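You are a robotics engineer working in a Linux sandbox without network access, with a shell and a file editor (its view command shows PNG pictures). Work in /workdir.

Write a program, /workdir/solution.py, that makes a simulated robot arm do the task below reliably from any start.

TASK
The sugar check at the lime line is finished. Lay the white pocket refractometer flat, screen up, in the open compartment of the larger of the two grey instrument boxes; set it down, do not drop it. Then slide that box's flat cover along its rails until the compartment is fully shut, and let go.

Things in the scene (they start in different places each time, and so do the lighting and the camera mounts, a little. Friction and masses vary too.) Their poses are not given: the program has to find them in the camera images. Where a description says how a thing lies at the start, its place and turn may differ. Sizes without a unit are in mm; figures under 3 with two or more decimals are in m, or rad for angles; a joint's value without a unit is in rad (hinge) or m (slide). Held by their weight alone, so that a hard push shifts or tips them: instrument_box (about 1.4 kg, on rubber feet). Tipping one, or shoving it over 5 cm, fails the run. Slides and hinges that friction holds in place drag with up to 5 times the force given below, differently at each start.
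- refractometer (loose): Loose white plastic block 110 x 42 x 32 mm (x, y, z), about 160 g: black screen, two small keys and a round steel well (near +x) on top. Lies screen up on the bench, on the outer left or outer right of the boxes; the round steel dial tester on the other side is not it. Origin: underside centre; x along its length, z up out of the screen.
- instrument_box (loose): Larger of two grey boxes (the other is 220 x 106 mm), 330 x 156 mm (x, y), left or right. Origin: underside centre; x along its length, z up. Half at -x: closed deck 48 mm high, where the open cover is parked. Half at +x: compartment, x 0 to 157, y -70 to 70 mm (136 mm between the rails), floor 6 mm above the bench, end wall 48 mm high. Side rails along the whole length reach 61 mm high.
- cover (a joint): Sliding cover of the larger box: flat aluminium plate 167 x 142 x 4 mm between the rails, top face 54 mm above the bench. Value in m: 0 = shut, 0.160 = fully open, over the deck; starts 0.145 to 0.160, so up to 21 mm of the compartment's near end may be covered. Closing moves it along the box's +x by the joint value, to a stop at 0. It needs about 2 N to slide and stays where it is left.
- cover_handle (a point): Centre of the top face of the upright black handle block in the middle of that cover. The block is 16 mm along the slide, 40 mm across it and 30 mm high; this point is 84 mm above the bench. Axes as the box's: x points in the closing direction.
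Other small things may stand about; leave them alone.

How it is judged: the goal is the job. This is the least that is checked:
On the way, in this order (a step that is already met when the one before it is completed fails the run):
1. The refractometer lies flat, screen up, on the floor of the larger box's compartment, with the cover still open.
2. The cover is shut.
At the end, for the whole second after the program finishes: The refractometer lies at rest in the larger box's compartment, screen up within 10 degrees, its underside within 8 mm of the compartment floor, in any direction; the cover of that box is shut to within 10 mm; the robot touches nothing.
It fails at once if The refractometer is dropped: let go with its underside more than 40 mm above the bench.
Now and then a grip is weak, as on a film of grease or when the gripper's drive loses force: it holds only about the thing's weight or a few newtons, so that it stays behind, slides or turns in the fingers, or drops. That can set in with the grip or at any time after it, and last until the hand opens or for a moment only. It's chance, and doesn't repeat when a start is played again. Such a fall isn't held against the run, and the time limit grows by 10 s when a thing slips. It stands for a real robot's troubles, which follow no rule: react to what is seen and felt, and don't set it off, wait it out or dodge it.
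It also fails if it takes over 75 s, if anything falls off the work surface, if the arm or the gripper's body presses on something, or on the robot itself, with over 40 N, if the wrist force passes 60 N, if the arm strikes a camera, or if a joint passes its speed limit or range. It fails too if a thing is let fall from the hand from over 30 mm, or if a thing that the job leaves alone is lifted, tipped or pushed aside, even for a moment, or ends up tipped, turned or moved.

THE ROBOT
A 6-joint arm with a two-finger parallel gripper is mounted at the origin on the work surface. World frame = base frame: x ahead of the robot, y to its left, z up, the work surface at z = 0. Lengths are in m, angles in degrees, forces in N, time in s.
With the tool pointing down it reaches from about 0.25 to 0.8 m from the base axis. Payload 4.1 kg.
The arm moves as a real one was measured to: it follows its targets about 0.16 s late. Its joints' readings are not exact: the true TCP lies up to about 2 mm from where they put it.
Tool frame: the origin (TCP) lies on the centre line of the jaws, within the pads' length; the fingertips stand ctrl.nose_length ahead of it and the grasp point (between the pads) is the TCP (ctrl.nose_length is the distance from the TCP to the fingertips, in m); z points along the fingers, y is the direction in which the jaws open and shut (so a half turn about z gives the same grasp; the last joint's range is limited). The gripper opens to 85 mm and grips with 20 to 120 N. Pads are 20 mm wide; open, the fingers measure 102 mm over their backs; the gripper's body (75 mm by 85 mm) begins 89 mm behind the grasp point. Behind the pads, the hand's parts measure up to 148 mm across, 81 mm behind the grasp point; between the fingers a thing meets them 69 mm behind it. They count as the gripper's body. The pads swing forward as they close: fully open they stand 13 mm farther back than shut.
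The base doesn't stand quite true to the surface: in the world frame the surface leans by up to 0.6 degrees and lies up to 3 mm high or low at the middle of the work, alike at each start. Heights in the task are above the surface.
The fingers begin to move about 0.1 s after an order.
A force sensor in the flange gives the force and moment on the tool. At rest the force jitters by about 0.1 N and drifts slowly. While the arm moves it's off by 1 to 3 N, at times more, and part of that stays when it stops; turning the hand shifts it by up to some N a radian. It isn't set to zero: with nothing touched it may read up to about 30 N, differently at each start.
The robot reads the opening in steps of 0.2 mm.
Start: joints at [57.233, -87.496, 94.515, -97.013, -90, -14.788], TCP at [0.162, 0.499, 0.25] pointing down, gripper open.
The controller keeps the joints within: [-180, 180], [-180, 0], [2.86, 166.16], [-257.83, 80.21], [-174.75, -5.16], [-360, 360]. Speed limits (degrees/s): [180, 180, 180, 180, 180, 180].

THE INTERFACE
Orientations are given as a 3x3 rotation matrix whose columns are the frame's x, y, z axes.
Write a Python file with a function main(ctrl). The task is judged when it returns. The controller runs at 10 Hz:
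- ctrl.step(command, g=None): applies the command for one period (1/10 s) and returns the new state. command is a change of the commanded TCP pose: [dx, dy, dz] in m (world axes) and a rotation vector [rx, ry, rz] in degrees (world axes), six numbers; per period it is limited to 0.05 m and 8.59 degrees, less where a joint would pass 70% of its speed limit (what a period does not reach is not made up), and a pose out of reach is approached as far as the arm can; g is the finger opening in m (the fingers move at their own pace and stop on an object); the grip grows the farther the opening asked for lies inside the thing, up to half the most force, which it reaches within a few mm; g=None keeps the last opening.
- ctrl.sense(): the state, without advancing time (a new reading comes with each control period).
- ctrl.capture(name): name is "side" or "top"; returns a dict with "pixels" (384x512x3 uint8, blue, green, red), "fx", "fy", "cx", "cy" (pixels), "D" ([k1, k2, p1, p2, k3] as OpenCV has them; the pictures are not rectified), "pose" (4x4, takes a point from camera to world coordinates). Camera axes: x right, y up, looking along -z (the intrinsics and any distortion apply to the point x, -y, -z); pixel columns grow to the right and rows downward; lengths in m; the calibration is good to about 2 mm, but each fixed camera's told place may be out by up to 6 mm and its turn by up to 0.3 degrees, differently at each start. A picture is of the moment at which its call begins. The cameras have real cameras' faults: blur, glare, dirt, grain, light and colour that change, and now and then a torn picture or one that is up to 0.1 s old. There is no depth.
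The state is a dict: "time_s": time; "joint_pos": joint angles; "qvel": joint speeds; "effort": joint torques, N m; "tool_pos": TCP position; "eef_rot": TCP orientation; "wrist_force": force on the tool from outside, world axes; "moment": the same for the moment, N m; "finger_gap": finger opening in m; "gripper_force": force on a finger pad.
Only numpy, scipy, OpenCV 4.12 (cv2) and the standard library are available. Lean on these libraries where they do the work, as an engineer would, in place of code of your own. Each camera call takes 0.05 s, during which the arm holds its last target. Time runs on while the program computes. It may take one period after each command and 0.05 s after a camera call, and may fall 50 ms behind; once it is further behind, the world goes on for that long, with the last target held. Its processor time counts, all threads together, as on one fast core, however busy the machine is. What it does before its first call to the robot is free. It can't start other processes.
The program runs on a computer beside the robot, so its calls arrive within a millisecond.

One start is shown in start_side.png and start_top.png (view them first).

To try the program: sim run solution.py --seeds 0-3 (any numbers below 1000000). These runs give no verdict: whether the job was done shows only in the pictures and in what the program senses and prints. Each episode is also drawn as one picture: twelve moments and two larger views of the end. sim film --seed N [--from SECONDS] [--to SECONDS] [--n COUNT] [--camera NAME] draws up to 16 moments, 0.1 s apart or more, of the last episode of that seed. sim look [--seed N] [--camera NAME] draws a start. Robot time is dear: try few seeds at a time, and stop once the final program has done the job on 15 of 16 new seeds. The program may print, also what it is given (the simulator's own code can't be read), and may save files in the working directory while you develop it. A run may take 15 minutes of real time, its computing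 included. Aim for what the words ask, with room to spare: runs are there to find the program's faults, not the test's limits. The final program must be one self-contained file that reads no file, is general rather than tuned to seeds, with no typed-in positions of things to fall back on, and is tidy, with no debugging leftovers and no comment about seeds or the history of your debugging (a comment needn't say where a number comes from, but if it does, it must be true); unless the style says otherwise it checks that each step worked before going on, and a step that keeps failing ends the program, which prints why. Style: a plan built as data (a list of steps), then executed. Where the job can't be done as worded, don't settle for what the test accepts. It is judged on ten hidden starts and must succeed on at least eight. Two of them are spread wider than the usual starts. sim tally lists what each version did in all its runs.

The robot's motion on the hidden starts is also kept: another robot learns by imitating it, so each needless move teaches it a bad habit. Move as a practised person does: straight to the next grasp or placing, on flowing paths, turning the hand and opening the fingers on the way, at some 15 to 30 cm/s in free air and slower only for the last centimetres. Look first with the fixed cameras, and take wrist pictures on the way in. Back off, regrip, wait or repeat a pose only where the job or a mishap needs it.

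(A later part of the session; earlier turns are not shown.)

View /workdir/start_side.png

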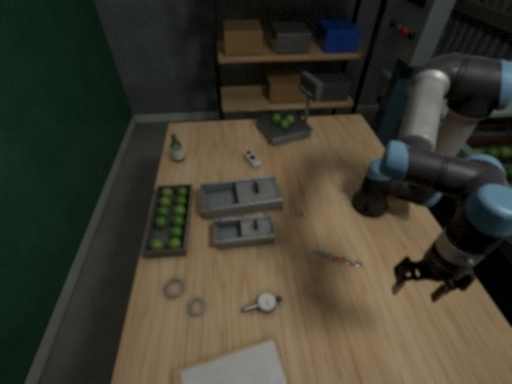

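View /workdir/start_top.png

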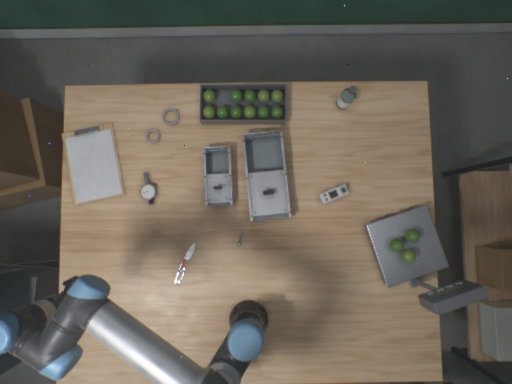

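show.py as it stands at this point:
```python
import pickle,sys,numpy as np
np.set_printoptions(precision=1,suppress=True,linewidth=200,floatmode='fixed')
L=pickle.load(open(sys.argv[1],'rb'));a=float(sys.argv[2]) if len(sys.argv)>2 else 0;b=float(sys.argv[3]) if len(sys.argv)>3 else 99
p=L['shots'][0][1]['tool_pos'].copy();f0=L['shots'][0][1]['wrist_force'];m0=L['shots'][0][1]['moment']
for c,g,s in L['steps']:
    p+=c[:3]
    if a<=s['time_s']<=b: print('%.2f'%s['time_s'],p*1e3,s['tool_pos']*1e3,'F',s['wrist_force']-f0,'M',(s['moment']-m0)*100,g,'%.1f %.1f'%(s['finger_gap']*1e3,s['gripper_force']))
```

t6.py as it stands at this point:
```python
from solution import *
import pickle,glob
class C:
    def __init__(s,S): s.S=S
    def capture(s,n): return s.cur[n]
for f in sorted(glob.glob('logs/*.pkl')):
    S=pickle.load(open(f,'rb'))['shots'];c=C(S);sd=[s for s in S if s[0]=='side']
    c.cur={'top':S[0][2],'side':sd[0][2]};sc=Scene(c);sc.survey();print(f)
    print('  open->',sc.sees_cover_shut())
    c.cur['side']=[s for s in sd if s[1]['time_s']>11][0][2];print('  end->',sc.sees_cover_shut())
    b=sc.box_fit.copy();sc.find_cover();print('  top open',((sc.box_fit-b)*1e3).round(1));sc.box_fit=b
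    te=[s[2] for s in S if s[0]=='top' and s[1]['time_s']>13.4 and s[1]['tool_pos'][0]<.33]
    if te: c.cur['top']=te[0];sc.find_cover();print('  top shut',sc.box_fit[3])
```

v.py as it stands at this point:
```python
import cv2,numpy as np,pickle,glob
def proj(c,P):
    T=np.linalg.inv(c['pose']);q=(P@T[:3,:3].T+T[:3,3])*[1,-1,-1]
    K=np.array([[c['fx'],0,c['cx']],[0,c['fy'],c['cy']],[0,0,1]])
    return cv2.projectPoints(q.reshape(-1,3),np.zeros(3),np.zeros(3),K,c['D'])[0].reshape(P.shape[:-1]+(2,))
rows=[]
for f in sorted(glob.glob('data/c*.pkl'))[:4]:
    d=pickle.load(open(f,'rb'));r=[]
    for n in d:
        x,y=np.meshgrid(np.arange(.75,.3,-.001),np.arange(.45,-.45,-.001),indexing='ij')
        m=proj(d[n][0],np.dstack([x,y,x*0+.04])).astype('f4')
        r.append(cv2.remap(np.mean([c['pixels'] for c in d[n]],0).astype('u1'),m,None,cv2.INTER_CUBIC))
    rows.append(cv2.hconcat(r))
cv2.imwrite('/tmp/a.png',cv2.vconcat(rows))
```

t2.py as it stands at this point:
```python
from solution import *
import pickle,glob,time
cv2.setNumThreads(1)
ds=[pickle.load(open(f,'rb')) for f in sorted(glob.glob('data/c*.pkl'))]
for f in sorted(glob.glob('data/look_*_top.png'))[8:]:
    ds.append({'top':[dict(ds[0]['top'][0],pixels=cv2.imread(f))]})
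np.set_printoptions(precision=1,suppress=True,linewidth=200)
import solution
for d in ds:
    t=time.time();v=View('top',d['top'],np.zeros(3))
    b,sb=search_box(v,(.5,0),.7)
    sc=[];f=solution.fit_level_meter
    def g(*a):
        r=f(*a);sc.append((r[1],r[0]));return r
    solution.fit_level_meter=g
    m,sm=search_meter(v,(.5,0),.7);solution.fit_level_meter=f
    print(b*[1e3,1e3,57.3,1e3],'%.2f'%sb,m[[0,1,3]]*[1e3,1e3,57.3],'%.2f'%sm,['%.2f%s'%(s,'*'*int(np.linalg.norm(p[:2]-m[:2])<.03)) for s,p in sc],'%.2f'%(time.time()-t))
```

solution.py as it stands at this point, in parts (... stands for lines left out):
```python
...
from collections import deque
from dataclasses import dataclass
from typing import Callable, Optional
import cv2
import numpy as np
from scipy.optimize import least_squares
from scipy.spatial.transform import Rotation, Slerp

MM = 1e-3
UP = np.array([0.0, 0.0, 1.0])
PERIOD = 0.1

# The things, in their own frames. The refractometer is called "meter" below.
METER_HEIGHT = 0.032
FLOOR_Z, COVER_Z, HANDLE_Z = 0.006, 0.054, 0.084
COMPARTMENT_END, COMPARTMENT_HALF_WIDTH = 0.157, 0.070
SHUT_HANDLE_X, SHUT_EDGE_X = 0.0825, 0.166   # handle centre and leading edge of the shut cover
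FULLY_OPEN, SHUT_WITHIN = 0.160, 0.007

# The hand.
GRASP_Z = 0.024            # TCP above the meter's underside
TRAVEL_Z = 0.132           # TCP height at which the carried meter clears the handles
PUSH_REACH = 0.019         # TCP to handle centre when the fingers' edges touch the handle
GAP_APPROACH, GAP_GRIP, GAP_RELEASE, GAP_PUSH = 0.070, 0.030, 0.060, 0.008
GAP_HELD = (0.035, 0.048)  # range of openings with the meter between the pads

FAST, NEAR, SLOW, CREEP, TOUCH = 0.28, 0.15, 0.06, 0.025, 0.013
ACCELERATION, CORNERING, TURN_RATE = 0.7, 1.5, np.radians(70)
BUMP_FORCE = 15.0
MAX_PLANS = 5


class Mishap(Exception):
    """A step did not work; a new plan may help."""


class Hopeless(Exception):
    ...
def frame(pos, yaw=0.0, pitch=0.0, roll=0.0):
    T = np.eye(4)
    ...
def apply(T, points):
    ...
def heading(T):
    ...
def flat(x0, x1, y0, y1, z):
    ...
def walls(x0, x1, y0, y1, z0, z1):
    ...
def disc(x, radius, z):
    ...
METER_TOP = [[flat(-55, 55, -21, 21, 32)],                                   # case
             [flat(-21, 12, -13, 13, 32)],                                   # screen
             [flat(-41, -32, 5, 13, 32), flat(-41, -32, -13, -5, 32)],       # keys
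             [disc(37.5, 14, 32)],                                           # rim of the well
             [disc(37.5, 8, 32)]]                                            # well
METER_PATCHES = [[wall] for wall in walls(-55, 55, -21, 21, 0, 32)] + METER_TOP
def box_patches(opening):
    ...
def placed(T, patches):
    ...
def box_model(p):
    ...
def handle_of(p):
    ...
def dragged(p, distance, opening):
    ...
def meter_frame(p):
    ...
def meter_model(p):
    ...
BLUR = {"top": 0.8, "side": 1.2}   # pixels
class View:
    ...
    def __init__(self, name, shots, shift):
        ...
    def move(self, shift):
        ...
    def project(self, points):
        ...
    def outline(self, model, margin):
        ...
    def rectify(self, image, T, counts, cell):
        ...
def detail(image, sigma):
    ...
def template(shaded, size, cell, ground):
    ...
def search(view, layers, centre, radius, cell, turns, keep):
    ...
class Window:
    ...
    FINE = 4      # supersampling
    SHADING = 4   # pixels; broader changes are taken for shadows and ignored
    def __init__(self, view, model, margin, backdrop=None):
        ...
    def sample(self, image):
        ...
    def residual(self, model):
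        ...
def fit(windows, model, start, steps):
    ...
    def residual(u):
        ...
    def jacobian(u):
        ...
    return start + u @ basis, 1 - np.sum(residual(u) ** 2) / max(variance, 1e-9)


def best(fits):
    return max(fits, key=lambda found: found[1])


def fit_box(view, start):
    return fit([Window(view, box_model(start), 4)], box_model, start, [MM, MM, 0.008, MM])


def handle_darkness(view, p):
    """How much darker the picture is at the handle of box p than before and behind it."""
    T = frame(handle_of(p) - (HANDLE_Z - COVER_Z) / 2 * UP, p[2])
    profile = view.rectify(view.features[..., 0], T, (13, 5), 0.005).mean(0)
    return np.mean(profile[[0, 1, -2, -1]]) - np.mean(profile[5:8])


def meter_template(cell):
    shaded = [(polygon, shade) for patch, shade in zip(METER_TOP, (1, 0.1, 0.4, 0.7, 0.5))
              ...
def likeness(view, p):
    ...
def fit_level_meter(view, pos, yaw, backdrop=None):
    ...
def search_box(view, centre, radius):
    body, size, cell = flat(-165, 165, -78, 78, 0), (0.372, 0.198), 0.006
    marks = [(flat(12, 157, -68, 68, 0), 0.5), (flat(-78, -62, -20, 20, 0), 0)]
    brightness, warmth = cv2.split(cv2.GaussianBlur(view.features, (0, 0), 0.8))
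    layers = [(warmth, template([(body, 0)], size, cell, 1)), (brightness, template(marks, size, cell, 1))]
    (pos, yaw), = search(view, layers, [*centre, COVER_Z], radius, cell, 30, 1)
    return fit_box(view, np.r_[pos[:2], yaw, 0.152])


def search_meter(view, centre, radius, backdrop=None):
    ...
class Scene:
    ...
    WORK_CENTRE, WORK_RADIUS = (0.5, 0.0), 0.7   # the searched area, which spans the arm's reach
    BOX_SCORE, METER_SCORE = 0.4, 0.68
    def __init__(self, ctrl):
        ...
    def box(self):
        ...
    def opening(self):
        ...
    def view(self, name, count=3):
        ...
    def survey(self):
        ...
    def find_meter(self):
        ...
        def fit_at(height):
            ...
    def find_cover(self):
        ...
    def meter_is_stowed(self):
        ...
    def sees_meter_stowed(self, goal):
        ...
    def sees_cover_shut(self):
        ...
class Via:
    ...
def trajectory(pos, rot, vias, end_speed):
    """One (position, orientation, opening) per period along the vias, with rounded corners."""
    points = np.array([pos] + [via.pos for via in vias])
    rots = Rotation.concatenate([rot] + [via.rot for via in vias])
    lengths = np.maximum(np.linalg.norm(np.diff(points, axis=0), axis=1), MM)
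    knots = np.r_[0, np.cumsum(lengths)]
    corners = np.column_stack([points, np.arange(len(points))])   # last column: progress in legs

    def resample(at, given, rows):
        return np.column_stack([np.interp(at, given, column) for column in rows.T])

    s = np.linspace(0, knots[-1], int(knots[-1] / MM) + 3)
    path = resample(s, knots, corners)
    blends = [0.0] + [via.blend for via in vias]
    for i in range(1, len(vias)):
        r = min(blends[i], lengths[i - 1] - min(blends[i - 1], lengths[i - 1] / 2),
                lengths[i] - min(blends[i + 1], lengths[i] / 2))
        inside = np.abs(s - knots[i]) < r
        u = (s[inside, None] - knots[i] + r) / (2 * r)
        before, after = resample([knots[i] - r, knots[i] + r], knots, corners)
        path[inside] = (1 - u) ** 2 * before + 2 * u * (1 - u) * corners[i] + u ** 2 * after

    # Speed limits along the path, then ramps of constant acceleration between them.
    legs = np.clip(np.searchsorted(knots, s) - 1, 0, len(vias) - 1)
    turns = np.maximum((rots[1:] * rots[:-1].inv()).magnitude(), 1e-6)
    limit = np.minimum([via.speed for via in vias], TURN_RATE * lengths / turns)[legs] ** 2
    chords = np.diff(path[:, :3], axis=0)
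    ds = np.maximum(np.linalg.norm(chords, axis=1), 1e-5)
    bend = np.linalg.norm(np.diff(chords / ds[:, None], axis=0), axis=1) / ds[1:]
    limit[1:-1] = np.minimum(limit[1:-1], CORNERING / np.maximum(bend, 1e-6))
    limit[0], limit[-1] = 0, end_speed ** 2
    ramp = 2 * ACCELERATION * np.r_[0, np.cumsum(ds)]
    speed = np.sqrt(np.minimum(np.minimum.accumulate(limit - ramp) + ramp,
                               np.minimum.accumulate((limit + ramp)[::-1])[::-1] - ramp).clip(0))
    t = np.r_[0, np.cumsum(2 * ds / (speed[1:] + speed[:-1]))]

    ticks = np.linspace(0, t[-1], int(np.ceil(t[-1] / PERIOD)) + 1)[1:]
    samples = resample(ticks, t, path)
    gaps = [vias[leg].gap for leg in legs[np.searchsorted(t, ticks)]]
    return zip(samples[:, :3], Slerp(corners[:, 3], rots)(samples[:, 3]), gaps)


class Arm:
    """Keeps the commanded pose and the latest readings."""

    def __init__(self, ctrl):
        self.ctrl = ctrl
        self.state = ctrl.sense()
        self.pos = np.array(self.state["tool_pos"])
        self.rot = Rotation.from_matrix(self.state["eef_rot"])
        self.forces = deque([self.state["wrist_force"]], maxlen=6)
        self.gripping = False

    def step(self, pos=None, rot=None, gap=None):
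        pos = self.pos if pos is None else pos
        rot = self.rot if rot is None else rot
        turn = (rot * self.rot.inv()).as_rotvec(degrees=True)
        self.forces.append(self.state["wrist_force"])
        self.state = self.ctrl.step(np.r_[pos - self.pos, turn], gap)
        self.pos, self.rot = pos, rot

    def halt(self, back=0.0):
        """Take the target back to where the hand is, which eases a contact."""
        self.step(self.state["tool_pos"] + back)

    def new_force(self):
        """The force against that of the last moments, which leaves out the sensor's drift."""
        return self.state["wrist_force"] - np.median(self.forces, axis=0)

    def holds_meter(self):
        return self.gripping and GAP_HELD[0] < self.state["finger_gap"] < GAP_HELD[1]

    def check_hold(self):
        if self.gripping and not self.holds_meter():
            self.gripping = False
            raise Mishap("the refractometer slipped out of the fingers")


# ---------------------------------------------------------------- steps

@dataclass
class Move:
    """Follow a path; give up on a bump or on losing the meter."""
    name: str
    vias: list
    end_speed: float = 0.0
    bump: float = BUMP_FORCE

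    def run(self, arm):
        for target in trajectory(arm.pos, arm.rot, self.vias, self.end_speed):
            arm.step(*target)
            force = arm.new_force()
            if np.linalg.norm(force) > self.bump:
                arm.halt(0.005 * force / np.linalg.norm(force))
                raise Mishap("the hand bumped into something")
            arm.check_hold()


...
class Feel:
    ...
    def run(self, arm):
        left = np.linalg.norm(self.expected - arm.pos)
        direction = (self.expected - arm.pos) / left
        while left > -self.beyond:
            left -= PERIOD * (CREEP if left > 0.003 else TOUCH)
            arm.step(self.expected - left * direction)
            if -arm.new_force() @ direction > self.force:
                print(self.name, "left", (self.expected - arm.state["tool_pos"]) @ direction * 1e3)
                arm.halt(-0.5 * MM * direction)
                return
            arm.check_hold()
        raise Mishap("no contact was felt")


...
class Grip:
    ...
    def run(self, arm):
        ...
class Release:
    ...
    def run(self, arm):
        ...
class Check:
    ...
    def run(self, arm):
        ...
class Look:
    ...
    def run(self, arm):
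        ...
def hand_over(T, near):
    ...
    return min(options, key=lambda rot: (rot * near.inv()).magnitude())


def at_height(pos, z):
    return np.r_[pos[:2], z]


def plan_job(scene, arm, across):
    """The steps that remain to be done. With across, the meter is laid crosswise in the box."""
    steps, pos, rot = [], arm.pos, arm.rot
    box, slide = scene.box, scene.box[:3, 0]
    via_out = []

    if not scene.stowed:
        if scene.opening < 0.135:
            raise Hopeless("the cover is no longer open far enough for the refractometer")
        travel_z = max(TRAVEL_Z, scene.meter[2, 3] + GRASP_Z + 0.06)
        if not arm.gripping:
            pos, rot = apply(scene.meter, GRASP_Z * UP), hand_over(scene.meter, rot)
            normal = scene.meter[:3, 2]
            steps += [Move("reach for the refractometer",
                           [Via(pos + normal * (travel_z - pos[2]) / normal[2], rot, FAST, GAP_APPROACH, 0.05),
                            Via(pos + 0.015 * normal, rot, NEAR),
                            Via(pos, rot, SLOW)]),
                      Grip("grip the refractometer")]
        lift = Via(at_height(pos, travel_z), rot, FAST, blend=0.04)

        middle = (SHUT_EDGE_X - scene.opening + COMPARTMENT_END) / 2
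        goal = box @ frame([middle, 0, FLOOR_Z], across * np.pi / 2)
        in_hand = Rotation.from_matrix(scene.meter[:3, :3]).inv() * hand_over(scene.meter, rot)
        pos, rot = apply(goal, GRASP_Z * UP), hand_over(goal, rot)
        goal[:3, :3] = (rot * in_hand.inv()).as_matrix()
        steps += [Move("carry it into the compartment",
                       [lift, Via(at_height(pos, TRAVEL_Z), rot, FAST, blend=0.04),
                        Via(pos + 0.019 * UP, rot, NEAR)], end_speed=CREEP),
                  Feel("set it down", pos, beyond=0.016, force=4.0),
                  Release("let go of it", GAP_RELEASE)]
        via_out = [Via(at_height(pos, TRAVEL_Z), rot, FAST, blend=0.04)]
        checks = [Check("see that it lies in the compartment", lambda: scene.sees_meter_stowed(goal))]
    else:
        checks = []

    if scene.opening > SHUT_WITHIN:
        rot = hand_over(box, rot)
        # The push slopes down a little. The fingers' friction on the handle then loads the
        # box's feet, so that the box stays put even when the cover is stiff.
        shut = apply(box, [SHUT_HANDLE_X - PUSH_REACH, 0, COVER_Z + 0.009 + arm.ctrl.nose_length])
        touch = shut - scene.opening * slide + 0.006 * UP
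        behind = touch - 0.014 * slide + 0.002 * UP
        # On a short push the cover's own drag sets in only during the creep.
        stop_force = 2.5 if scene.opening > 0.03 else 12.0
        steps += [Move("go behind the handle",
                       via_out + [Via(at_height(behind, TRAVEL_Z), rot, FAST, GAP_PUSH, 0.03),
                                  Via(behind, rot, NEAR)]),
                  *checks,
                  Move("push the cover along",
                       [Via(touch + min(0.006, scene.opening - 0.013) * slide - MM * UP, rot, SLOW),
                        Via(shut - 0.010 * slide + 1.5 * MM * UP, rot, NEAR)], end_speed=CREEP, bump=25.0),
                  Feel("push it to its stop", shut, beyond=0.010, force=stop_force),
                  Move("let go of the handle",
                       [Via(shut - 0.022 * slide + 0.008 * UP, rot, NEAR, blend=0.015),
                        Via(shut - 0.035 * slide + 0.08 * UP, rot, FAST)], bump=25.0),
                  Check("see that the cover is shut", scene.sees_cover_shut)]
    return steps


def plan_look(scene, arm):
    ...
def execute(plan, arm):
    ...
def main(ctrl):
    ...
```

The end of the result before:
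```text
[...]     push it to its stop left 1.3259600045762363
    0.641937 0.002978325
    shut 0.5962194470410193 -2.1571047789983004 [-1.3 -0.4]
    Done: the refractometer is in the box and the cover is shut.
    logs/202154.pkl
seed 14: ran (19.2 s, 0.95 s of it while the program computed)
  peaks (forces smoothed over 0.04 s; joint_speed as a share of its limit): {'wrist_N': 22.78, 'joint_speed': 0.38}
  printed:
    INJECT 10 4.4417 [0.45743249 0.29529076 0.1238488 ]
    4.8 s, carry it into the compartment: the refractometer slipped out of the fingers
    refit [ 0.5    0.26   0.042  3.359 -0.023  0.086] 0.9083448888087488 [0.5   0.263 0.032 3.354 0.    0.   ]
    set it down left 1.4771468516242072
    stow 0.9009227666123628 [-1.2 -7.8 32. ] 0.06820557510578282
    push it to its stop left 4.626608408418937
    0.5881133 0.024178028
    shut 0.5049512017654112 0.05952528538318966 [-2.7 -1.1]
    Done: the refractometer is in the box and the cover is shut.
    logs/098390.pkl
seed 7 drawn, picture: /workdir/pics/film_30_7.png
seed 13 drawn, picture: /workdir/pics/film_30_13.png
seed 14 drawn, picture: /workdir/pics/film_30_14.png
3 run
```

```bash
cd /workdir; python3 - <<'E'
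import pickle,cv2
r=[]
for f in ('498202','098390'):
    S=pickle.load(open('logs/%s.pkl'%f,'rb'))['shots']
    r.append(cv2.hconcat([cv2.resize([s for s in S if s[0]==n and s[1]['time_s']>5][0][2]['pixels'][100:330,100:340],None,fx=3.5,fy=3.5,interpolation=cv2.INTER_CUBIC) for n in('top','side')]))
cv2.imwrite('/tmp/a.png',cv2.vconcat(r))
E
```

View /tmp/a.png

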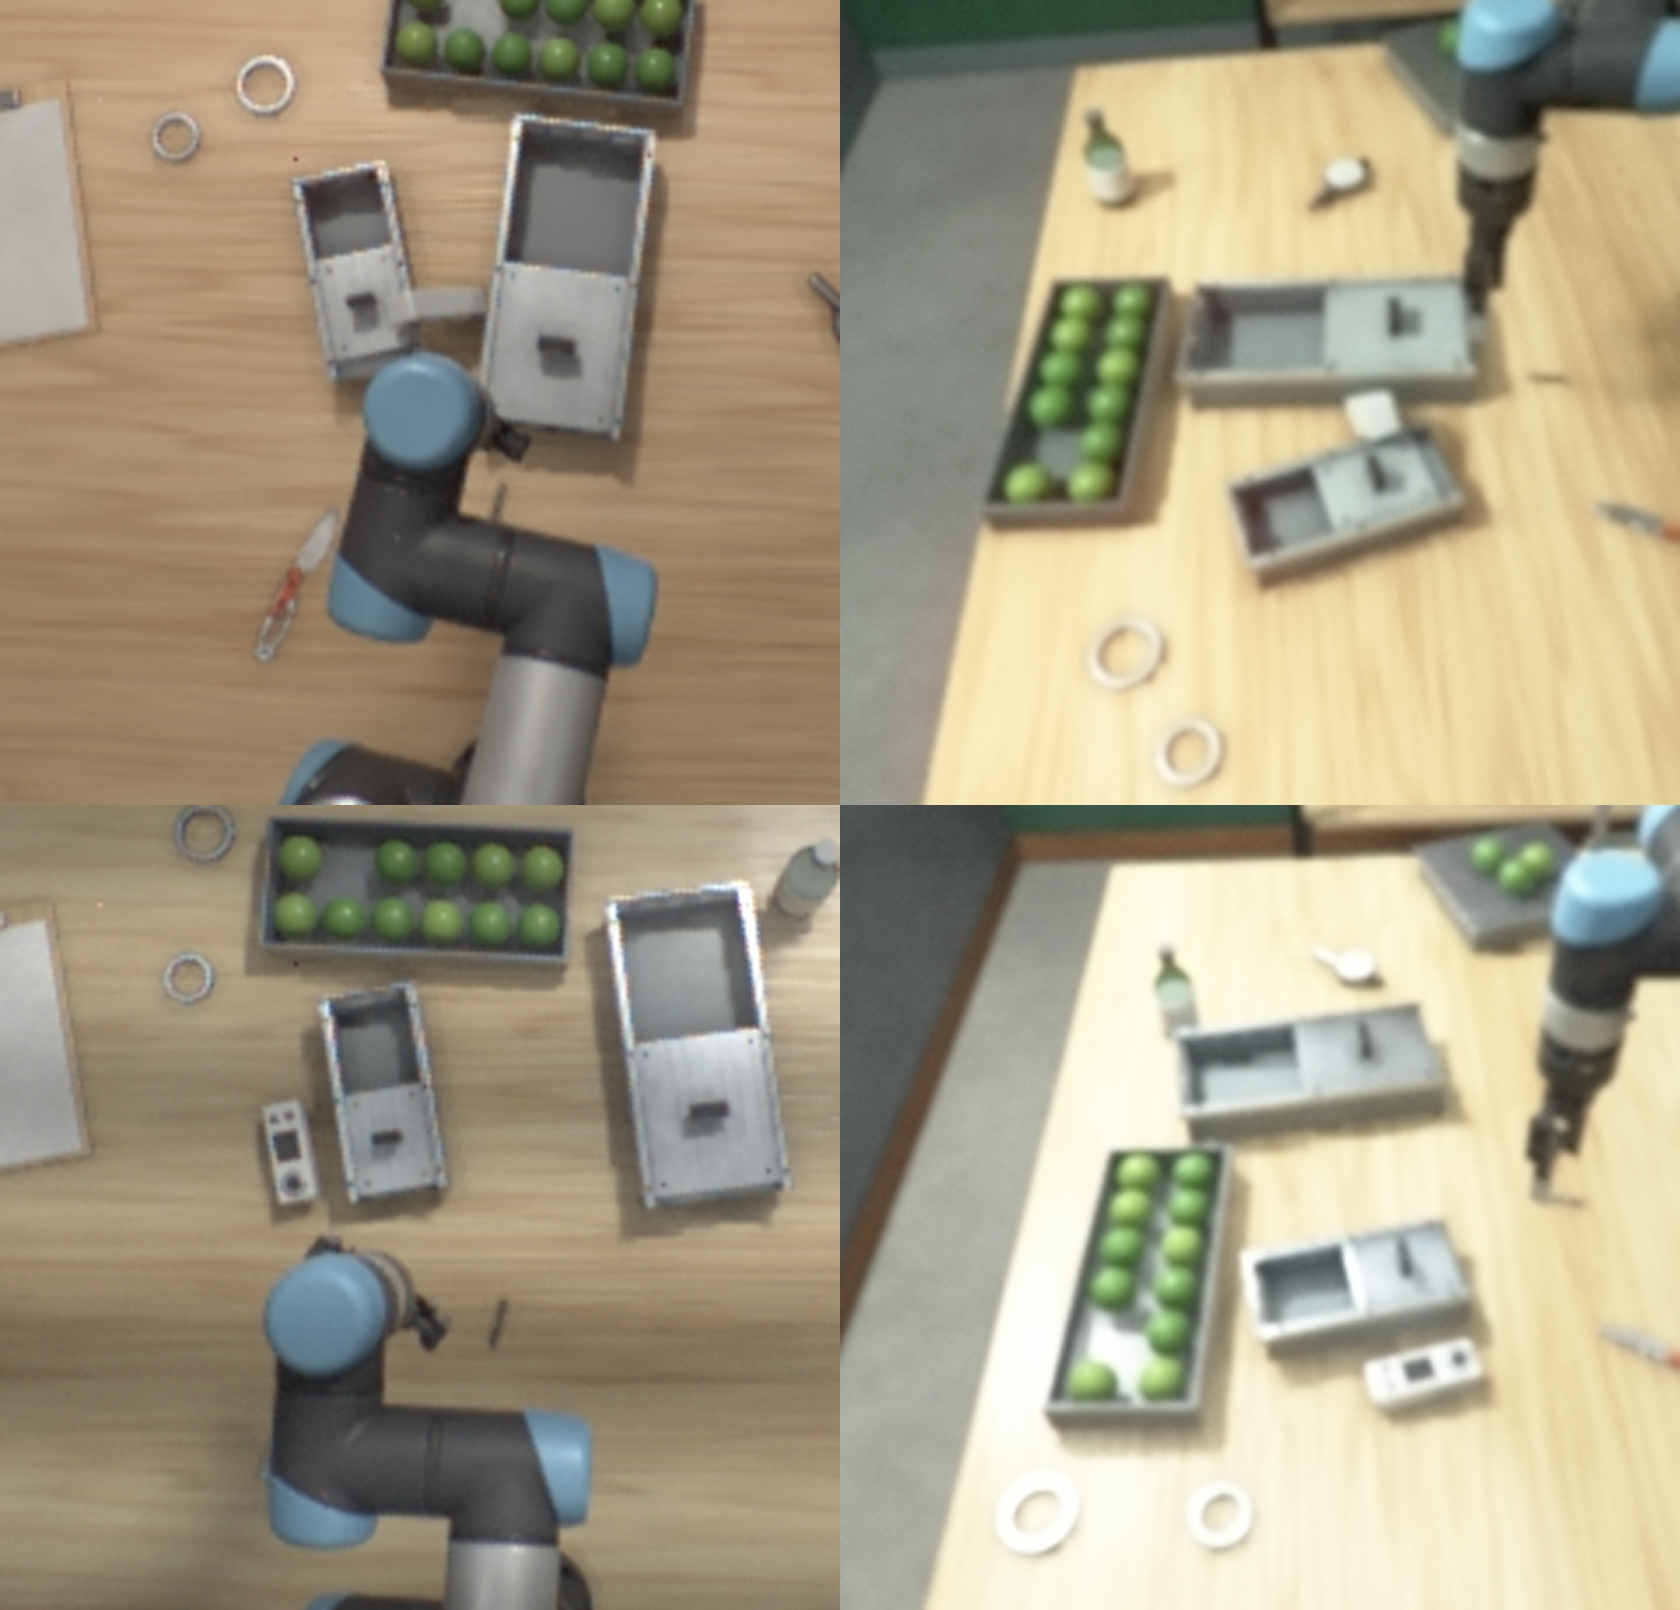

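```bash
cd /workdir; python3 - <<'E'
import pickle,glob,numpy as np
for f in sorted(glob.glob('logs/*.pkl')):
    S=pickle.load(open(f,'rb'))['steps'];F=np.array([s['wrist_force'] for _,_,s in S]);G=np.array([s['gripper_force'] for _,_,s in S])
    N=np.array([np.linalg.norm(F[i]-np.median(F[max(0,i-6):max(i,1)],0)) for i in range(len(F))])
    i=np.argmax(G>30);j=i+np.argmax(G[i:]<30)
    print(f,'reach %.1f grip %.1f lift'%(N[:i-2].max(),N[i-1:i+2].max()),N[i+2:i+6].round(1),'carry %.1f down %.1f after %.1f'%(N[i+6:max(j-8,i+7)].max(),N[j-8:j].max(),N[j:j+15].max()),'gap %.1f-%.1f'%(min(s['finger_gap'] for _,_,s in S[i+1:j-1] or S)*1e3,max(s['finger_gap'] for _,_,s in S[i+1:j-1] or S)*1e3))
E
sed -n '/^class Scene/,/^# ----.* motion/p' solution.py
```

```text
logs/035093.pkl reach 2.1 grip 11.1 lift [4.  6.5 7.  6.8] carry 2.8 down 17.8 after 2.9 gap 39.2-39.2
logs/051979.pkl reach 1.7 grip 9.2 lift [3.9 6.2 6.1 6.6] carry 3.6 down 19.8 after 3.3 gap 39.0-39.0
logs/060058.pkl reach 2.3 grip 14.1 lift [ 5.2  9.   9.7 10.2] carry 3.0 down 24.3 after 4.7 gap 39.0-39.0
logs/098390.pkl reach 2.2 grip 13.1 lift [4.7 7.4 8.  7.7] carry 2.4 down 8.0 after 2.5 gap 39.0-39.2
logs/202154.pkl reach 2.8 grip 11.1 lift [3.9 6.1 7.2 6. ] carry 0.3 down 11.1 after 6.0 gap 39.0-39.0
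logs/475885.pkl reach 1.9 grip 15.2 lift [4.6 7.5 7.9 8.2] carry 3.0 down 42.2 after 6.8 gap 39.2-39.2
logs/498202.pkl reach 2.5 grip 12.7 lift [4.3 6.9 6.8 7.2] carry 1.9 down 2.9 after 2.9 gap 39.0-39.2
logs/549253.pkl reach 2.5 grip 9.0 lift [4.  7.1 7.9 8.1] carry 2.1 down 18.7 after 2.3 gap 39.2-39.2
logs/667994.pkl reach 1.8 grip 9.5 lift [4.3 6.7 7.2 7.5] carry 3.2 down 17.7 after 3.0 gap 39.2-39.2
logs/753514.pkl reach 3.2 grip 6.7 lift [3.7 0.5 7.6 9. ] carry 9.6 down 18.8 after 3.0 gap 39.0-39.0
logs/770839.pkl reach 1.6 grip 14.3 lift [ 6.7  9.1 10.  10.2] carry 3.4 down 34.6 after 4.9 gap 39.2-39.3
logs/830626.pkl reach 2.2 grip 9.6 lift [4.3 6.3 7.1 6.6] carry 2.7 down 18.5 after 3.2 gap 39.2-39.2
logs/840750.pkl reach 2.4 grip 9.7 lift [3.5 6.2 7.1 7.1] carry 2.8 down 23.5 after 3.2 gap 39.0-39.0
logs/885612.pkl reach 2.6 grip 9.5 lift [4.3 8.  8.3 8.4] carry 3.0 down 25.2 after 4.4 gap 39.2-39.2
logs/917228.pkl reach 2.7 grip 10.2 lift [5.4 8.1 7.5 7.6] carry 3.0 down 26.6 after 3.7 gap 39.0-39.0
class Scene:
    """What the cameras have found: the box with its cover, and the meter."""
    WORK_CENTRE, WORK_RADIUS = (0.5, 0.0), 0.7   # the searched area, which spans the arm's reach
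    BOX_SCORE, METER_SCORE = 0.4, 0.68

    def __init__(self, ctrl):
        self.ctrl = ctrl
        self.shift = {"top": np.zeros(3), "side": np.zeros(3)}
        self.backdrop = {}
        self.box_fit = self.meter = None
        self.stowed = False

    @property
    def box(self):
        return frame([*self.box_fit[:2], 0], self.box_fit[2])

    @property
    def opening(self):
        return self.box_fit[3]

    def view(self, name, count=3):
        return View(name, [self.ctrl.capture(name) for _ in range(count)], self.shift[name])

    def survey(self):
        top, side = self.view("top"), self.view("side", 1)
        box, score = search_box(top, self.WORK_CENTRE, self.WORK_RADIUS)
        if score < self.BOX_SCORE:
            raise Mishap("the larger box is not to be seen")
        meter, score = search_meter(top, self.WORK_CENTRE, self.WORK_RADIUS)
        if score < self.METER_SCORE:
            raise Mishap("the refractometer is not to be seen")

        # Each camera's told place is a little out: move both so that they agree on the handle.
        # The side camera looks along y, so it has little say in that direction.
        from_side, score = fit_box(side, box)
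        discord = handle_of(from_side) - handle_of(box)
        if score > self.BOX_SCORE and np.linalg.norm(discord) < 0.025:
            self.shift["top"] = discord * [0.5, 0.2, 0]
            self.shift["side"] = self.shift["top"] - discord
        box[:2] += self.shift["top"][:2]
        if box[3] > FULLY_OPEN:   # the cover shows more sharply than the box's ends
            box = dragged(box, FULLY_OPEN - box[3], FULLY_OPEN)
        meter[:3] += self.shift["top"]
        self.box_fit, self.meter = box, meter_frame(meter)

        # The scene without the meter, against which it is found again wherever it may lie.
        for view in (top, side):
            view.move(self.shift[view.name])
            hole = view.outline(meter_model(meter), 4)
            self.backdrop[view.name] = np.dstack(
                [cv2.inpaint(100 * layer, hole, 3, cv2.INPAINT_NS) / 100 for layer in cv2.split(view.features)])

    def find_meter(self):
        """Find the meter after a mishap, when it may lie high up or aslant."""
        top, side = self.view("top"), self.view("side")
        level, score = search_meter(top, self.WORK_CENTRE, self.WORK_RADIUS, self.backdrop["top"])

        def fit_at(height):
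            ray = top.pose[:3, 3] - level[:3]
            start = np.r_[level[:3] + ray * height / ray[2], level[3:]]
            windows = [Window(view, meter_model(start), 6, self.backdrop[view.name]) for view in (top, side)]
            return fit(windows, meter_model, start, [MM, MM, MM, 0.02, 0.04, 0.06])

        p, score = best(map(fit_at, (0, 0.02, 0.04, 0.06)))
        score = max(score * 0, likeness(top, p))
        print("refit", np.round(p, 3), score, np.round(level, 3))
        if score < self.METER_SCORE:
            raise Mishap("the refractometer is not to be seen lying screen up")
        if p[2] < METER_HEIGHT + 0.012:
            p = level
        self.meter = meter_frame(p)
        self.stowed = self.meter_is_stowed()

    def find_cover(self):
        """Find the cover after a push, which may have dragged the box along."""
        view = self.view("top")
        starts = [dragged(self.box_fit, distance, opening)
                  for distance in np.arange(0, 0.041, 0.008) for opening in np.linspace(0, FULLY_OPEN, 17)]
        window = Window(view, box_model(starts[0]) + box_model(starts[-1]), 4)
        starts.sort(key=lambda p: np.sum(window.residual(box_model(p)) ** 2))
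        fits = [fit_box(view, start) for start in starts[:6]]
        box, score = best((p, score * (handle_darkness(view, p) > 0.08)) for p, score in fits)
        if score < self.BOX_SCORE:
            raise Mishap("the cover is not to be seen")
        self.box_fit = box

    def meter_is_stowed(self):
        """Does the meter lie level and low, within the compartment's walls?"""
        corners = apply(np.linalg.inv(self.box) @ self.meter, METER_TOP[0][0])
        slack = 0.005
        return bool(np.all((corners[:, 0] > -slack) & (corners[:, 0] < COMPARTMENT_END + slack)
                           & (np.abs(corners[:, 1]) < COMPARTMENT_HALF_WIDTH + slack)
                           & (corners[:, 2] < FLOOR_Z + METER_HEIGHT + 0.012)))

    def sees_meter_stowed(self, goal):
        view, centre = self.view("top", 1), apply(goal, METER_HEIGHT * UP)
        p, score = fit_level_meter(view, centre, heading(goal), self.backdrop["top"])
        print("stow", score, np.round(apply(np.linalg.inv(goal), p[:3]) * 1e3, 1), np.degrees(p[3] - heading(goal)))
        self.meter = meter_frame(p)
        self.stowed = score > self.METER_SCORE and self.meter_is_stowed()
        return self.stowed

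    def sees_cover_shut(self):
        view = self.view("side", 1)
        box, score = fit_box(view, dragged(self.box_fit, 0, 0))
        handle_has_moved = handle_darkness(view, box) > handle_darkness(view, dragged(box, 0, FULLY_OPEN))
        print(handle_darkness(view, box), handle_darkness(view, dragged(box, 0, FULLY_OPEN)))
        print("shut", score, box[3] * 1e3, np.round((box - self.box_fit)[:2] * 1e3, 1))
        return handle_has_moved and box[3] < SHUT_WITHIN


# ---------------------------------------------------------------- motion
```

```bash
cd /workdir; python3 - <<'E'
import re
s=open('solution.py').read()
def rep(a,b):
    global s
    assert s.count(a)==1,a
    s=s.replace(a,b)
def between(a,b,new):
    global s
    i=s.index(a);j=s.index(b,i) if b else len(s);s=s[:i]+new+s[j:]
between('def fit_box','def handle_darkness','''def fit_box(view, start):
    p, score = fit([Window(view, box_model(start), 4)], box_model, start, [MM, MM, 0.008, MM])
    # The cover shows more sharply than the box's ends: past a stop, it is the box that is misplaced.
    opening = np.clip(p[3], 0, FULLY_OPEN)
    return dragged(p, opening - p[3], opening), score


''')
rep('''    return fit_box(view, np.r_[pos[:2], yaw, 0.152])
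''','''    # The outline is the same both ways round; the handle tells them apart.
    fits = [fit_box(view, np.r_[pos[:2], yaw + half, 0.152]) for half in (0, np.pi)]
    return max(fits, key=lambda found: found[1] + handle_darkness(view, found[0]))
''')
rep('''        if box[3] > FULLY_OPEN:   # the cover shows more sharply than the box's ends
            box = dragged(box, FULLY_OPEN - box[3], FULLY_OPEN)
''','')
rep('''        from_side, score = fit_box(side, box)
''','''        from_side, _ = fit_box(side, box)
''')
rep("if score > self.BOX_SCORE and np.linalg.norm(discord) < 0.025:","if handle_darkness(side, from_side) > self.HANDLE_DARKNESS and np.linalg.norm(discord) < 0.025:")
rep("BOX_SCORE, METER_SCORE = 0.4, 0.68","BOX_SCORE, METER_SCORE, HANDLE_DARKNESS = 0.35, 0.68, 0.06")
rep("(handle_darkness(view, p) > 0.08)) for p, score in fits)","(handle_darkness(view, p) > self.HANDLE_DARKNESS))\n                          for p, score in fits)")
between('''        p, score = best(map(fit_at''','''        self.meter = meter_frame(p)
        self.stowed = self.meter_is''','''        p, _ = best(map(fit_at, (0, 0.02, 0.04, 0.06)))
        # Leaning on a box would raise one end well above this; lower down it must lie level.
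        if p[2] + METER_LENGTH / 2 * abs(np.sin(p[4])) < 0.060:
            p = level
        if likeness(top, p) < self.METER_SCORE:
            raise Mishap("the refractometer is not to be seen lying screen up")
''')
rep("level, score = search_meter","level, _ = search_meter")
rep("METER_HEIGHT = 0.032","METER_LENGTH, METER_HEIGHT = 0.110, 0.032")
between('''        p, score = fit_level_meter(view, centre''','''        self.meter = meter_frame(p)
        self.stowed = score''','''        p, score = best(fit_level_meter(view, centre, heading(goal) + half, self.backdrop["top"])
                        for half in (0, np.pi))
''')
between('''        box, score = fit_box(view, dragged(self.box_fit, 0, 0))''','''        return handle_has''','''        box, _ = fit_box(view, dragged(self.box_fit, 0, 0))
        handle_has_moved = handle_darkness(view, box) > handle_darkness(view, dragged(box, 0, FULLY_OPEN))
''')
rep('''                print(self.name, "left", (self.expected - arm.state["tool_pos"]) @ direction * 1e3)
''','')
rep("BUMP_FORCE = 15.0","BUMP_FORCE = 24.0")
rep("    bump: float = BUMP_FORCE\n","")
rep("> self.bump:","> BUMP_FORCE:")
rep("np.radians(70)","np.radians(60)")
rep('''            self.gripping = False
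            raise Mishap("the refractometer slipped''','''            self.gripping = False
            if self.pos[2] < self.state["tool_pos"][2]:   # do not come down on top of it
                self.halt(0.005 * UP)
            raise Mishap("the refractometer slipped''')
between('def plan_job',None,'''def plan_pick(scene, start, rot, careful):
    """Steps to grip the meter, and the hand's pose after them. A fallen meter may lie close to
    other things, so careful opens the fingers less and creeps the last part."""
    pos, rot, normal = apply(scene.meter, GRASP_Z * UP), hand_over(scene.meter, rot), scene.meter[:3, 2]
    if normal[2] < np.cos(np.radians(50)):
        raise Hopeless("the refractometer lies too steeply to be gripped")
    gap, last, speed = (GAP_RELEASE, 0.05, CREEP) if careful else (GAP_APPROACH, 0.015, SLOW)
    over = pos + normal * max((TRAVEL_Z - pos[2]) / normal[2], 0.075)
    vias = [Via(over, rot, FAST, gap, 0.05), Via(pos + last * normal, rot, NEAR), Via(pos, rot, speed)]
    return [Move("reach for the refractometer", round_base(start, vias[0]) + vias),
            Grip("grip the refractometer")], pos, rot


def round_base(start, via):
    """A via point that takes the way from the pose start to via round the arm's base, if it needs one."""
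    pos, rot = start
    way = via.pos - pos
    share = np.clip(-(pos[:2] @ way[:2]) / max(way[:2] @ way[:2], 1e-9), 0, 1)
    nearest = pos + share * way
    radius = np.linalg.norm(nearest[:2])
    if radius > INNER_RADIUS - 0.01 or not 0.1 < share < 0.9:
        return []
    outside = at_height(nearest * (INNER_RADIUS + 0.02) / radius, nearest[2])
    return [Via(outside, Slerp([0, 1], Rotation.concatenate([rot, via.rot]))(share), via.speed, via.gap, 0.2)]


def plan_place(goal, pos, rot):
    """Steps to lay the meter, held at pos and rot, at goal; and the hand's pose after them."""
    height = max(TRAVEL_Z, pos[2] + 0.05)
    lift = Via(at_height(pos, height), rot, FAST, blend=0.04)
    pos, rot = apply(goal, GRASP_Z * UP), hand_over(goal, rot)
    # The creep starts early enough for a meter that has slid down in the fingers.
    return [Move("carry it into the compartment",
                 [lift, Via(at_height(pos, height), rot, FAST, blend=0.04), Via(pos + 0.019 * UP, rot, NEAR)],
                 end_speed=CREEP),
            Feel("set it down", pos, beyond=0.016, force=4.0),
            Release("let go of it", GAP_RELEASE)], pos, rot


def plan_close(scene, pos, rot, nose_length, checks):
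    """Steps to push the cover shut by its handle; checks are made once the hand is behind it."""
    box, slide = scene.box, scene.box[:3, 0]
    rise = [Via(at_height(pos, TRAVEL_Z), rot, FAST, blend=0.04)] if pos[2] < TRAVEL_Z else []
    rot = hand_over(box, rot)
    # The push slopes down a little. The fingers' friction on the handle then loads the box's
    # feet, so that the box stays put even when the cover is stiff.
    shut = apply(box, [SHUT_HANDLE_X - PUSH_REACH, 0, COVER_Z + 0.009 + nose_length])
    touch = shut - scene.opening * slide + 0.006 * UP
    behind = touch - 0.014 * slide + 0.002 * UP
    # On a short push the cover's own drag sets in only during the creep.
    stop_force = 2.5 if scene.opening > 0.03 else 12.0
    return [Move("go behind the handle",
                 rise + [Via(at_height(behind, TRAVEL_Z), rot, FAST, GAP_PUSH, 0.03), Via(behind, rot, NEAR)]),
            *checks,
            Move("push the cover along",
                 [Via(touch + min(0.006, scene.opening - 0.013) * slide - 0.001 * UP, rot, SLOW),
                  Via(shut - 0.010 * slide + 0.0015 * UP, rot, NEAR)], end_speed=CREEP),
            Feel("push it to its stop", shut, beyond=0.010, force=stop_force),
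            Move("let go of the handle",
                 [Via(shut - 0.022 * slide + 0.008 * UP, rot, NEAR, blend=0.015),
                  Via(shut - 0.035 * slide + 0.08 * UP, rot, FAST)]),
            Check("see that the cover is shut", scene.sees_cover_shut)]


def plan_job(scene, arm, across):
    """The steps that remain to be done. With across, the meter is laid crosswise in the box."""
    steps, checks, pos, rot = [], [], arm.pos, arm.rot
    if not scene.stowed:
        near_end = SHUT_EDGE_X - scene.opening
        if COMPARTMENT_END - near_end < METER_LENGTH + 0.015:
            raise Hopeless("the cover is not open far enough for the refractometer")
        if not arm.gripping:
            steps, pos, rot = plan_pick(scene, pos, rot)
        goal = scene.box @ frame([(near_end + COMPARTMENT_END) / 2, 0, FLOOR_Z], across * np.pi / 2)
        placing, pos, rot = plan_place(goal, pos, rot)
        steps += placing
        checks = [Check("see that it lies in the compartment", lambda: scene.sees_meter_stowed(goal))]
    if scene.opening > SHUT_WITHIN:
        steps += plan_close(scene, pos, rot, arm.ctrl.nose_length, checks)
    return steps


def plan_look(scene, arm):
    """The steps that bring the scene up to date."""
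    if scene.meter is None:
        return [Look("find the box and the refractometer", scene.survey)]
    if arm.gripping:
        return []
    steps = []
    raised = at_height(arm.pos, max(arm.pos[2] + 0.01, TRAVEL_Z + 0.03))
    radius = np.linalg.norm(raised[:2])
    back = INNER_RADIUS if scene.stowed else np.clip(radius - 0.2, INNER_RADIUS, 0.42)
    if radius > back + 0.01 or arm.pos[2] < TRAVEL_Z:
        aside = at_height(raised * back / radius, raised[2])
        steps.append(Move("clear the cameras' view",
                          [Via(raised, arm.rot, FAST, blend=0.04), Via(aside, arm.rot, FAST, GAP_RELEASE)]))
    if scene.stowed:
        return steps + [Look("find the cover", scene.find_cover)]
    return steps + [Look("find the refractometer", scene.find_meter)]


def execute(plan, arm):
    for step in plan:
        try:
            step.run(arm)
        except Mishap as mishap:
            raise Mishap(f"{step.name}: {mishap}") from None


def main(ctrl):
    arm, scene = Arm(ctrl), Scene(ctrl)
    across = False
    for _ in range(MAX_PLANS):
        try:
            execute(plan_look(scene, arm), arm)
            execute(plan_job(scene, arm, across), arm)
        except Mishap as mishap:
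            print(f"At {arm.state['time_s']:.1f} s, {mishap}.")
            if arm.gripping:   # it did not go in this way round
                across = not across
        except Hopeless as reason:
            print(f"Stopped: {reason}.")
            return
        else:
            print("Done: the refractometer is in the box and the cover is shut.")
            return
    print(f"Stopped: {MAX_PLANS} plans failed, for the reasons above.")
''')
between('def plan_pick','def round_base','@@PICK@@')
pick='''def plan_pick(scene, start_pos, start_rot):
    """Steps to grip the meter, and the hand's pose after them."""
    pos, rot = apply(scene.meter, GRASP_Z * UP), hand_over(scene.meter, start_rot)
    normal = scene.meter[:3, 2]
    if normal[2] < np.cos(np.radians(50)):
        raise Hopeless("the refractometer lies too steeply to be gripped")
    # A meter that has fallen elsewhere may lie close to other things: open less, and creep.
    gap, last, speed = (GAP_RELEASE, 0.045, CREEP) if scene.strayed else (GAP_APPROACH, 0.015, SLOW)
    over = Via(pos + normal * max((TRAVEL_Z - pos[2]) / normal[2], 0.075), rot, FAST, gap, 0.05)
    vias = [*round_base(start_pos, start_rot, over), over,
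            Via(pos + last * normal, rot, NEAR), Via(pos, rot, speed)]
    return [Move("reach for the refractometer", vias), Grip("grip the refractometer")], pos, rot


'''
rep('@@PICK@@','')
rep('def plan_place',pick+'def plan_place')
rep('''def round_base(start, via):
    """A via point that takes the way from the pose start to via round the arm's base, if it needs one."""
    pos, rot = start
''','''def round_base(pos, rot, via):
    """An extra via, if the straight way from pos and rot to via passes too near the arm's base."""
''')
rep("MAX_PLANS = 5","INNER_RADIUS = 0.30        # the hand keeps this far from the base axis\nMAX_PLANS = 5")
rep('''        self.box_fit = self.meter = None
        self.stowed = False
''','''        self.box_fit = self.meter = self.first_place = None
        self.stowed = False
''')
rep('''        self.box_fit, self.meter = box, meter_frame(meter)
''','''        self.box_fit, self.meter = box, meter_frame(meter)
        self.first_place = self.meter[:3, 3]
''')
rep('''    def view(self, name''','''    @property
    def strayed(self):
        return np.linalg.norm(self.meter[:3, 3] - self.first_place) > 0.015

    def view(self, name''')
open('solution.py','w').write(s)
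E
cat > t7.py <<'E'
from solution import *
import solution,pickle,glob
ds=[pickle.load(open(f,'rb'))['top'][0] for f in sorted(glob.glob('data/c*.pkl'))]
ds+=[pickle.load(open(f,'rb'))['shots'][0][2] for f in sorted(glob.glob('logs/*.pkl'))]
ds+=[dict(ds[0],pixels=cv2.imread(f)) for f in sorted(glob.glob('data/look_*_top.png'))[8:]]
f=solution.fit_box
for d in ds:
    v=View('top',[d],np.zeros(3));R=[]
    def g(*a):
        r=f(*a);R.append('%.2f/%.2f'%(r[1],handle_darkness(v,r[0])));return r
    solution.fit_box=g
    b,_=search_box(v,(.5,0),.7);print(R,int(np.degrees(b[2])%360),end='; ')
E
OMP_NUM_THREADS=1 python3 t7.py; echo; python3 -m pyflakes solution.py 2>&1|head -3
(cat solution.py wrap.txt inj.txt; echo 'DELAYS=[4];FIXED={475885:24,917228:15,51979:14,830626:19}') > dev.py; for f in 475885 917228 051979 830626; do echo $f; python3 show.py logs/$f.pkl | awk '$NF>30{n++; if(n%3==0) print n,$2,$3,$4,$5}' | tr '\n' ';'; echo; done
```

```text
['0.76/0.66', '0.57/-0.01'] 9; ['0.60/0.30', '0.42/-0.00'] 349; ['0.69/0.75', '0.46/-0.01'] 355; ['0.73/0.64', '0.49/-0.08'] 7; ['0.65/0.69', '0.44/-0.02'] 350; ['0.70/0.69', '0.46/-0.00'] 1; ['0.71/0.88', '0.56/-0.01'] 352; ['0.68/0.71', '0.58/-0.01'] 359; ['0.67/0.61', '0.43/0.01'] 359; ['0.66/0.61', '0.50/-0.00'] 4; ['0.65/0.48', '0.43/0.02'] 350; ['0.76/0.73', '0.46/-0.03'] 5; ['0.67/0.69', '0.56/0.01'] 1; ['0.68/0.62', '0.48/-0.00'] 7; ['0.65/0.63', '0.58/-0.01'] 354; ['0.67/0.69', '0.58/0.00'] 351; ['0.59/0.62', '0.48/-0.04'] 354; ['0.66/0.66', '0.45/-0.05'] 357; ['0.67/0.64', '0.49/-0.01'] 352; ['0.60/0.30', '0.42/-0.00'] 349; ['0.76/0.66', '0.57/-0.01'] 9; ['0.61/0.71', '0.49/0.01'] 5; ['0.71/0.81', '0.61/-0.01'] 353; ['0.66/0.62', '0.56/-0.01'] 350; ['0.70/0.69', '0.51/-0.00'] 355; ['0.71/0.59', '0.54/-0.00'] 358; ['0.74/0.65', '0.51/0.01'] 358; ['0.70/0.65', '0.55/-0.01'] 359; ['0.71/0.66', '0.52/-0.02'] 4; ['0.60/0.46', '0.41/-0.02'] 352; ['0.71/0.62', '0.53/-0.02'] 3; ['0.66/0.69', '0.51/-0.01'] 4; ['0.63/0.56',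 '0.48/-0.09'] 8; ['0.71/0.63', '0.55/-0.00'] 10; ['0.64/0.67', '0.52/-0.02'] 358; ['0.73/0.59', '0.60/-0.01'] 353; ['0.68/0.80', '0.41/-0.01'] 354; ['0.63/0.81', '0.44/-0.01'] 4; ['0.66/0.59', '0.46/-0.08'] 2; ['0.71/0.77', '0.58/-0.00'] 355; ['0.60/0.44', '0.48/0.00'] 354; 
475885
3 [ 516.8 -447.5 27.6];6 [ 516.8 -447.5 80.0];9 [ 525.5 -412.5 131.9];12 [ 545.7 -331.0 132.0];15 [ 565.9 -249.6 132.0];18 [ 586.1 -168.1 132.0];21 [606.3 -86.6 132.0] [;24 [626.5 -5.2 132.0] [616.7;27 [640.6 51.5 115.1] [635.3;30 [641.7 56.2 70.9] [641.5;33 [641.7 56.2 49.7] [641.5;36 [641.7 56.2 42.5] [641.6;39 [641.7 56.2 35.4] [641.6;42 [641.7 56.2 28.3] [641.6;45 [642.6 56.1 28.7] [643.3;
917228
3 [524.7 351.6 27.5] [525.0;6 [524.7 351.6 79.2] [524.6;9 [528.2 316.9 131.8] [526.2;12 [536.6 234.0 132.0] [533.0;15 [545.0 151.0 132.0] [541.4;18 [553.4 68.0 132.0] [549.8;21 [561.8 -15.0 132.0] [558.1;24 [570.2 -97.9 132.0] [566.5;27 [ 578.5 -179.3 131.3];30 [ 581.5 -209.0 97.4];33 [ 581.5 -209.2 54.9];36 [ 581.5 -209.2 44.0];39 [ 581.5 -209.2 36.5];42 [ 581.5 -209.2 30.2];45 [ 582.0 -209.6 32.6];
051979
3 [406.2 476.1 27.3] [406.4;6 [406.2 476.1 76.9] [406.1;9 [427.1 453.3 131.4] [412.2;12 [482.0 393.1 131.9] [454.8;15 [537.0 332.8 131.9] [509.4;18 [592.1 272.4 131.9] [564.4;21 [638.1 222.0 122.5] [617.9;24 [645.2 214.1 81.5] [643.2;27 [645.2 214.1 48.9] [645.1;30 [645.2 214.1 41.4] [645.1;33 [645.2 214.1 33.9] [645.1;36 [645.2 214.1 28.8] [645.1;39 [645.7 214.2 30.9] [646.0;
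830626
3 [ 512.9 -326.3 27.5];6 [ 512.9 -326.3 78.9];9 [ 522.8 -293.5 131.8];12 [ 546.9 -214.0 132.1];15 [ 571.0 -134.5 132.1];18 [591.7 -66.1 123.8] [582.8;21 [595.1 -54.8 82.4] [594.3;24 [595.1 -54.8 49.1] [595.1;27 [595.1 -54.8 41.6] [595.0;30 [595.1 -54.8 34.1] [595.0;33 [595.1 -54.8 29.0] [595.0;36 [595.2 -54.8 30.4] [595.6;
```

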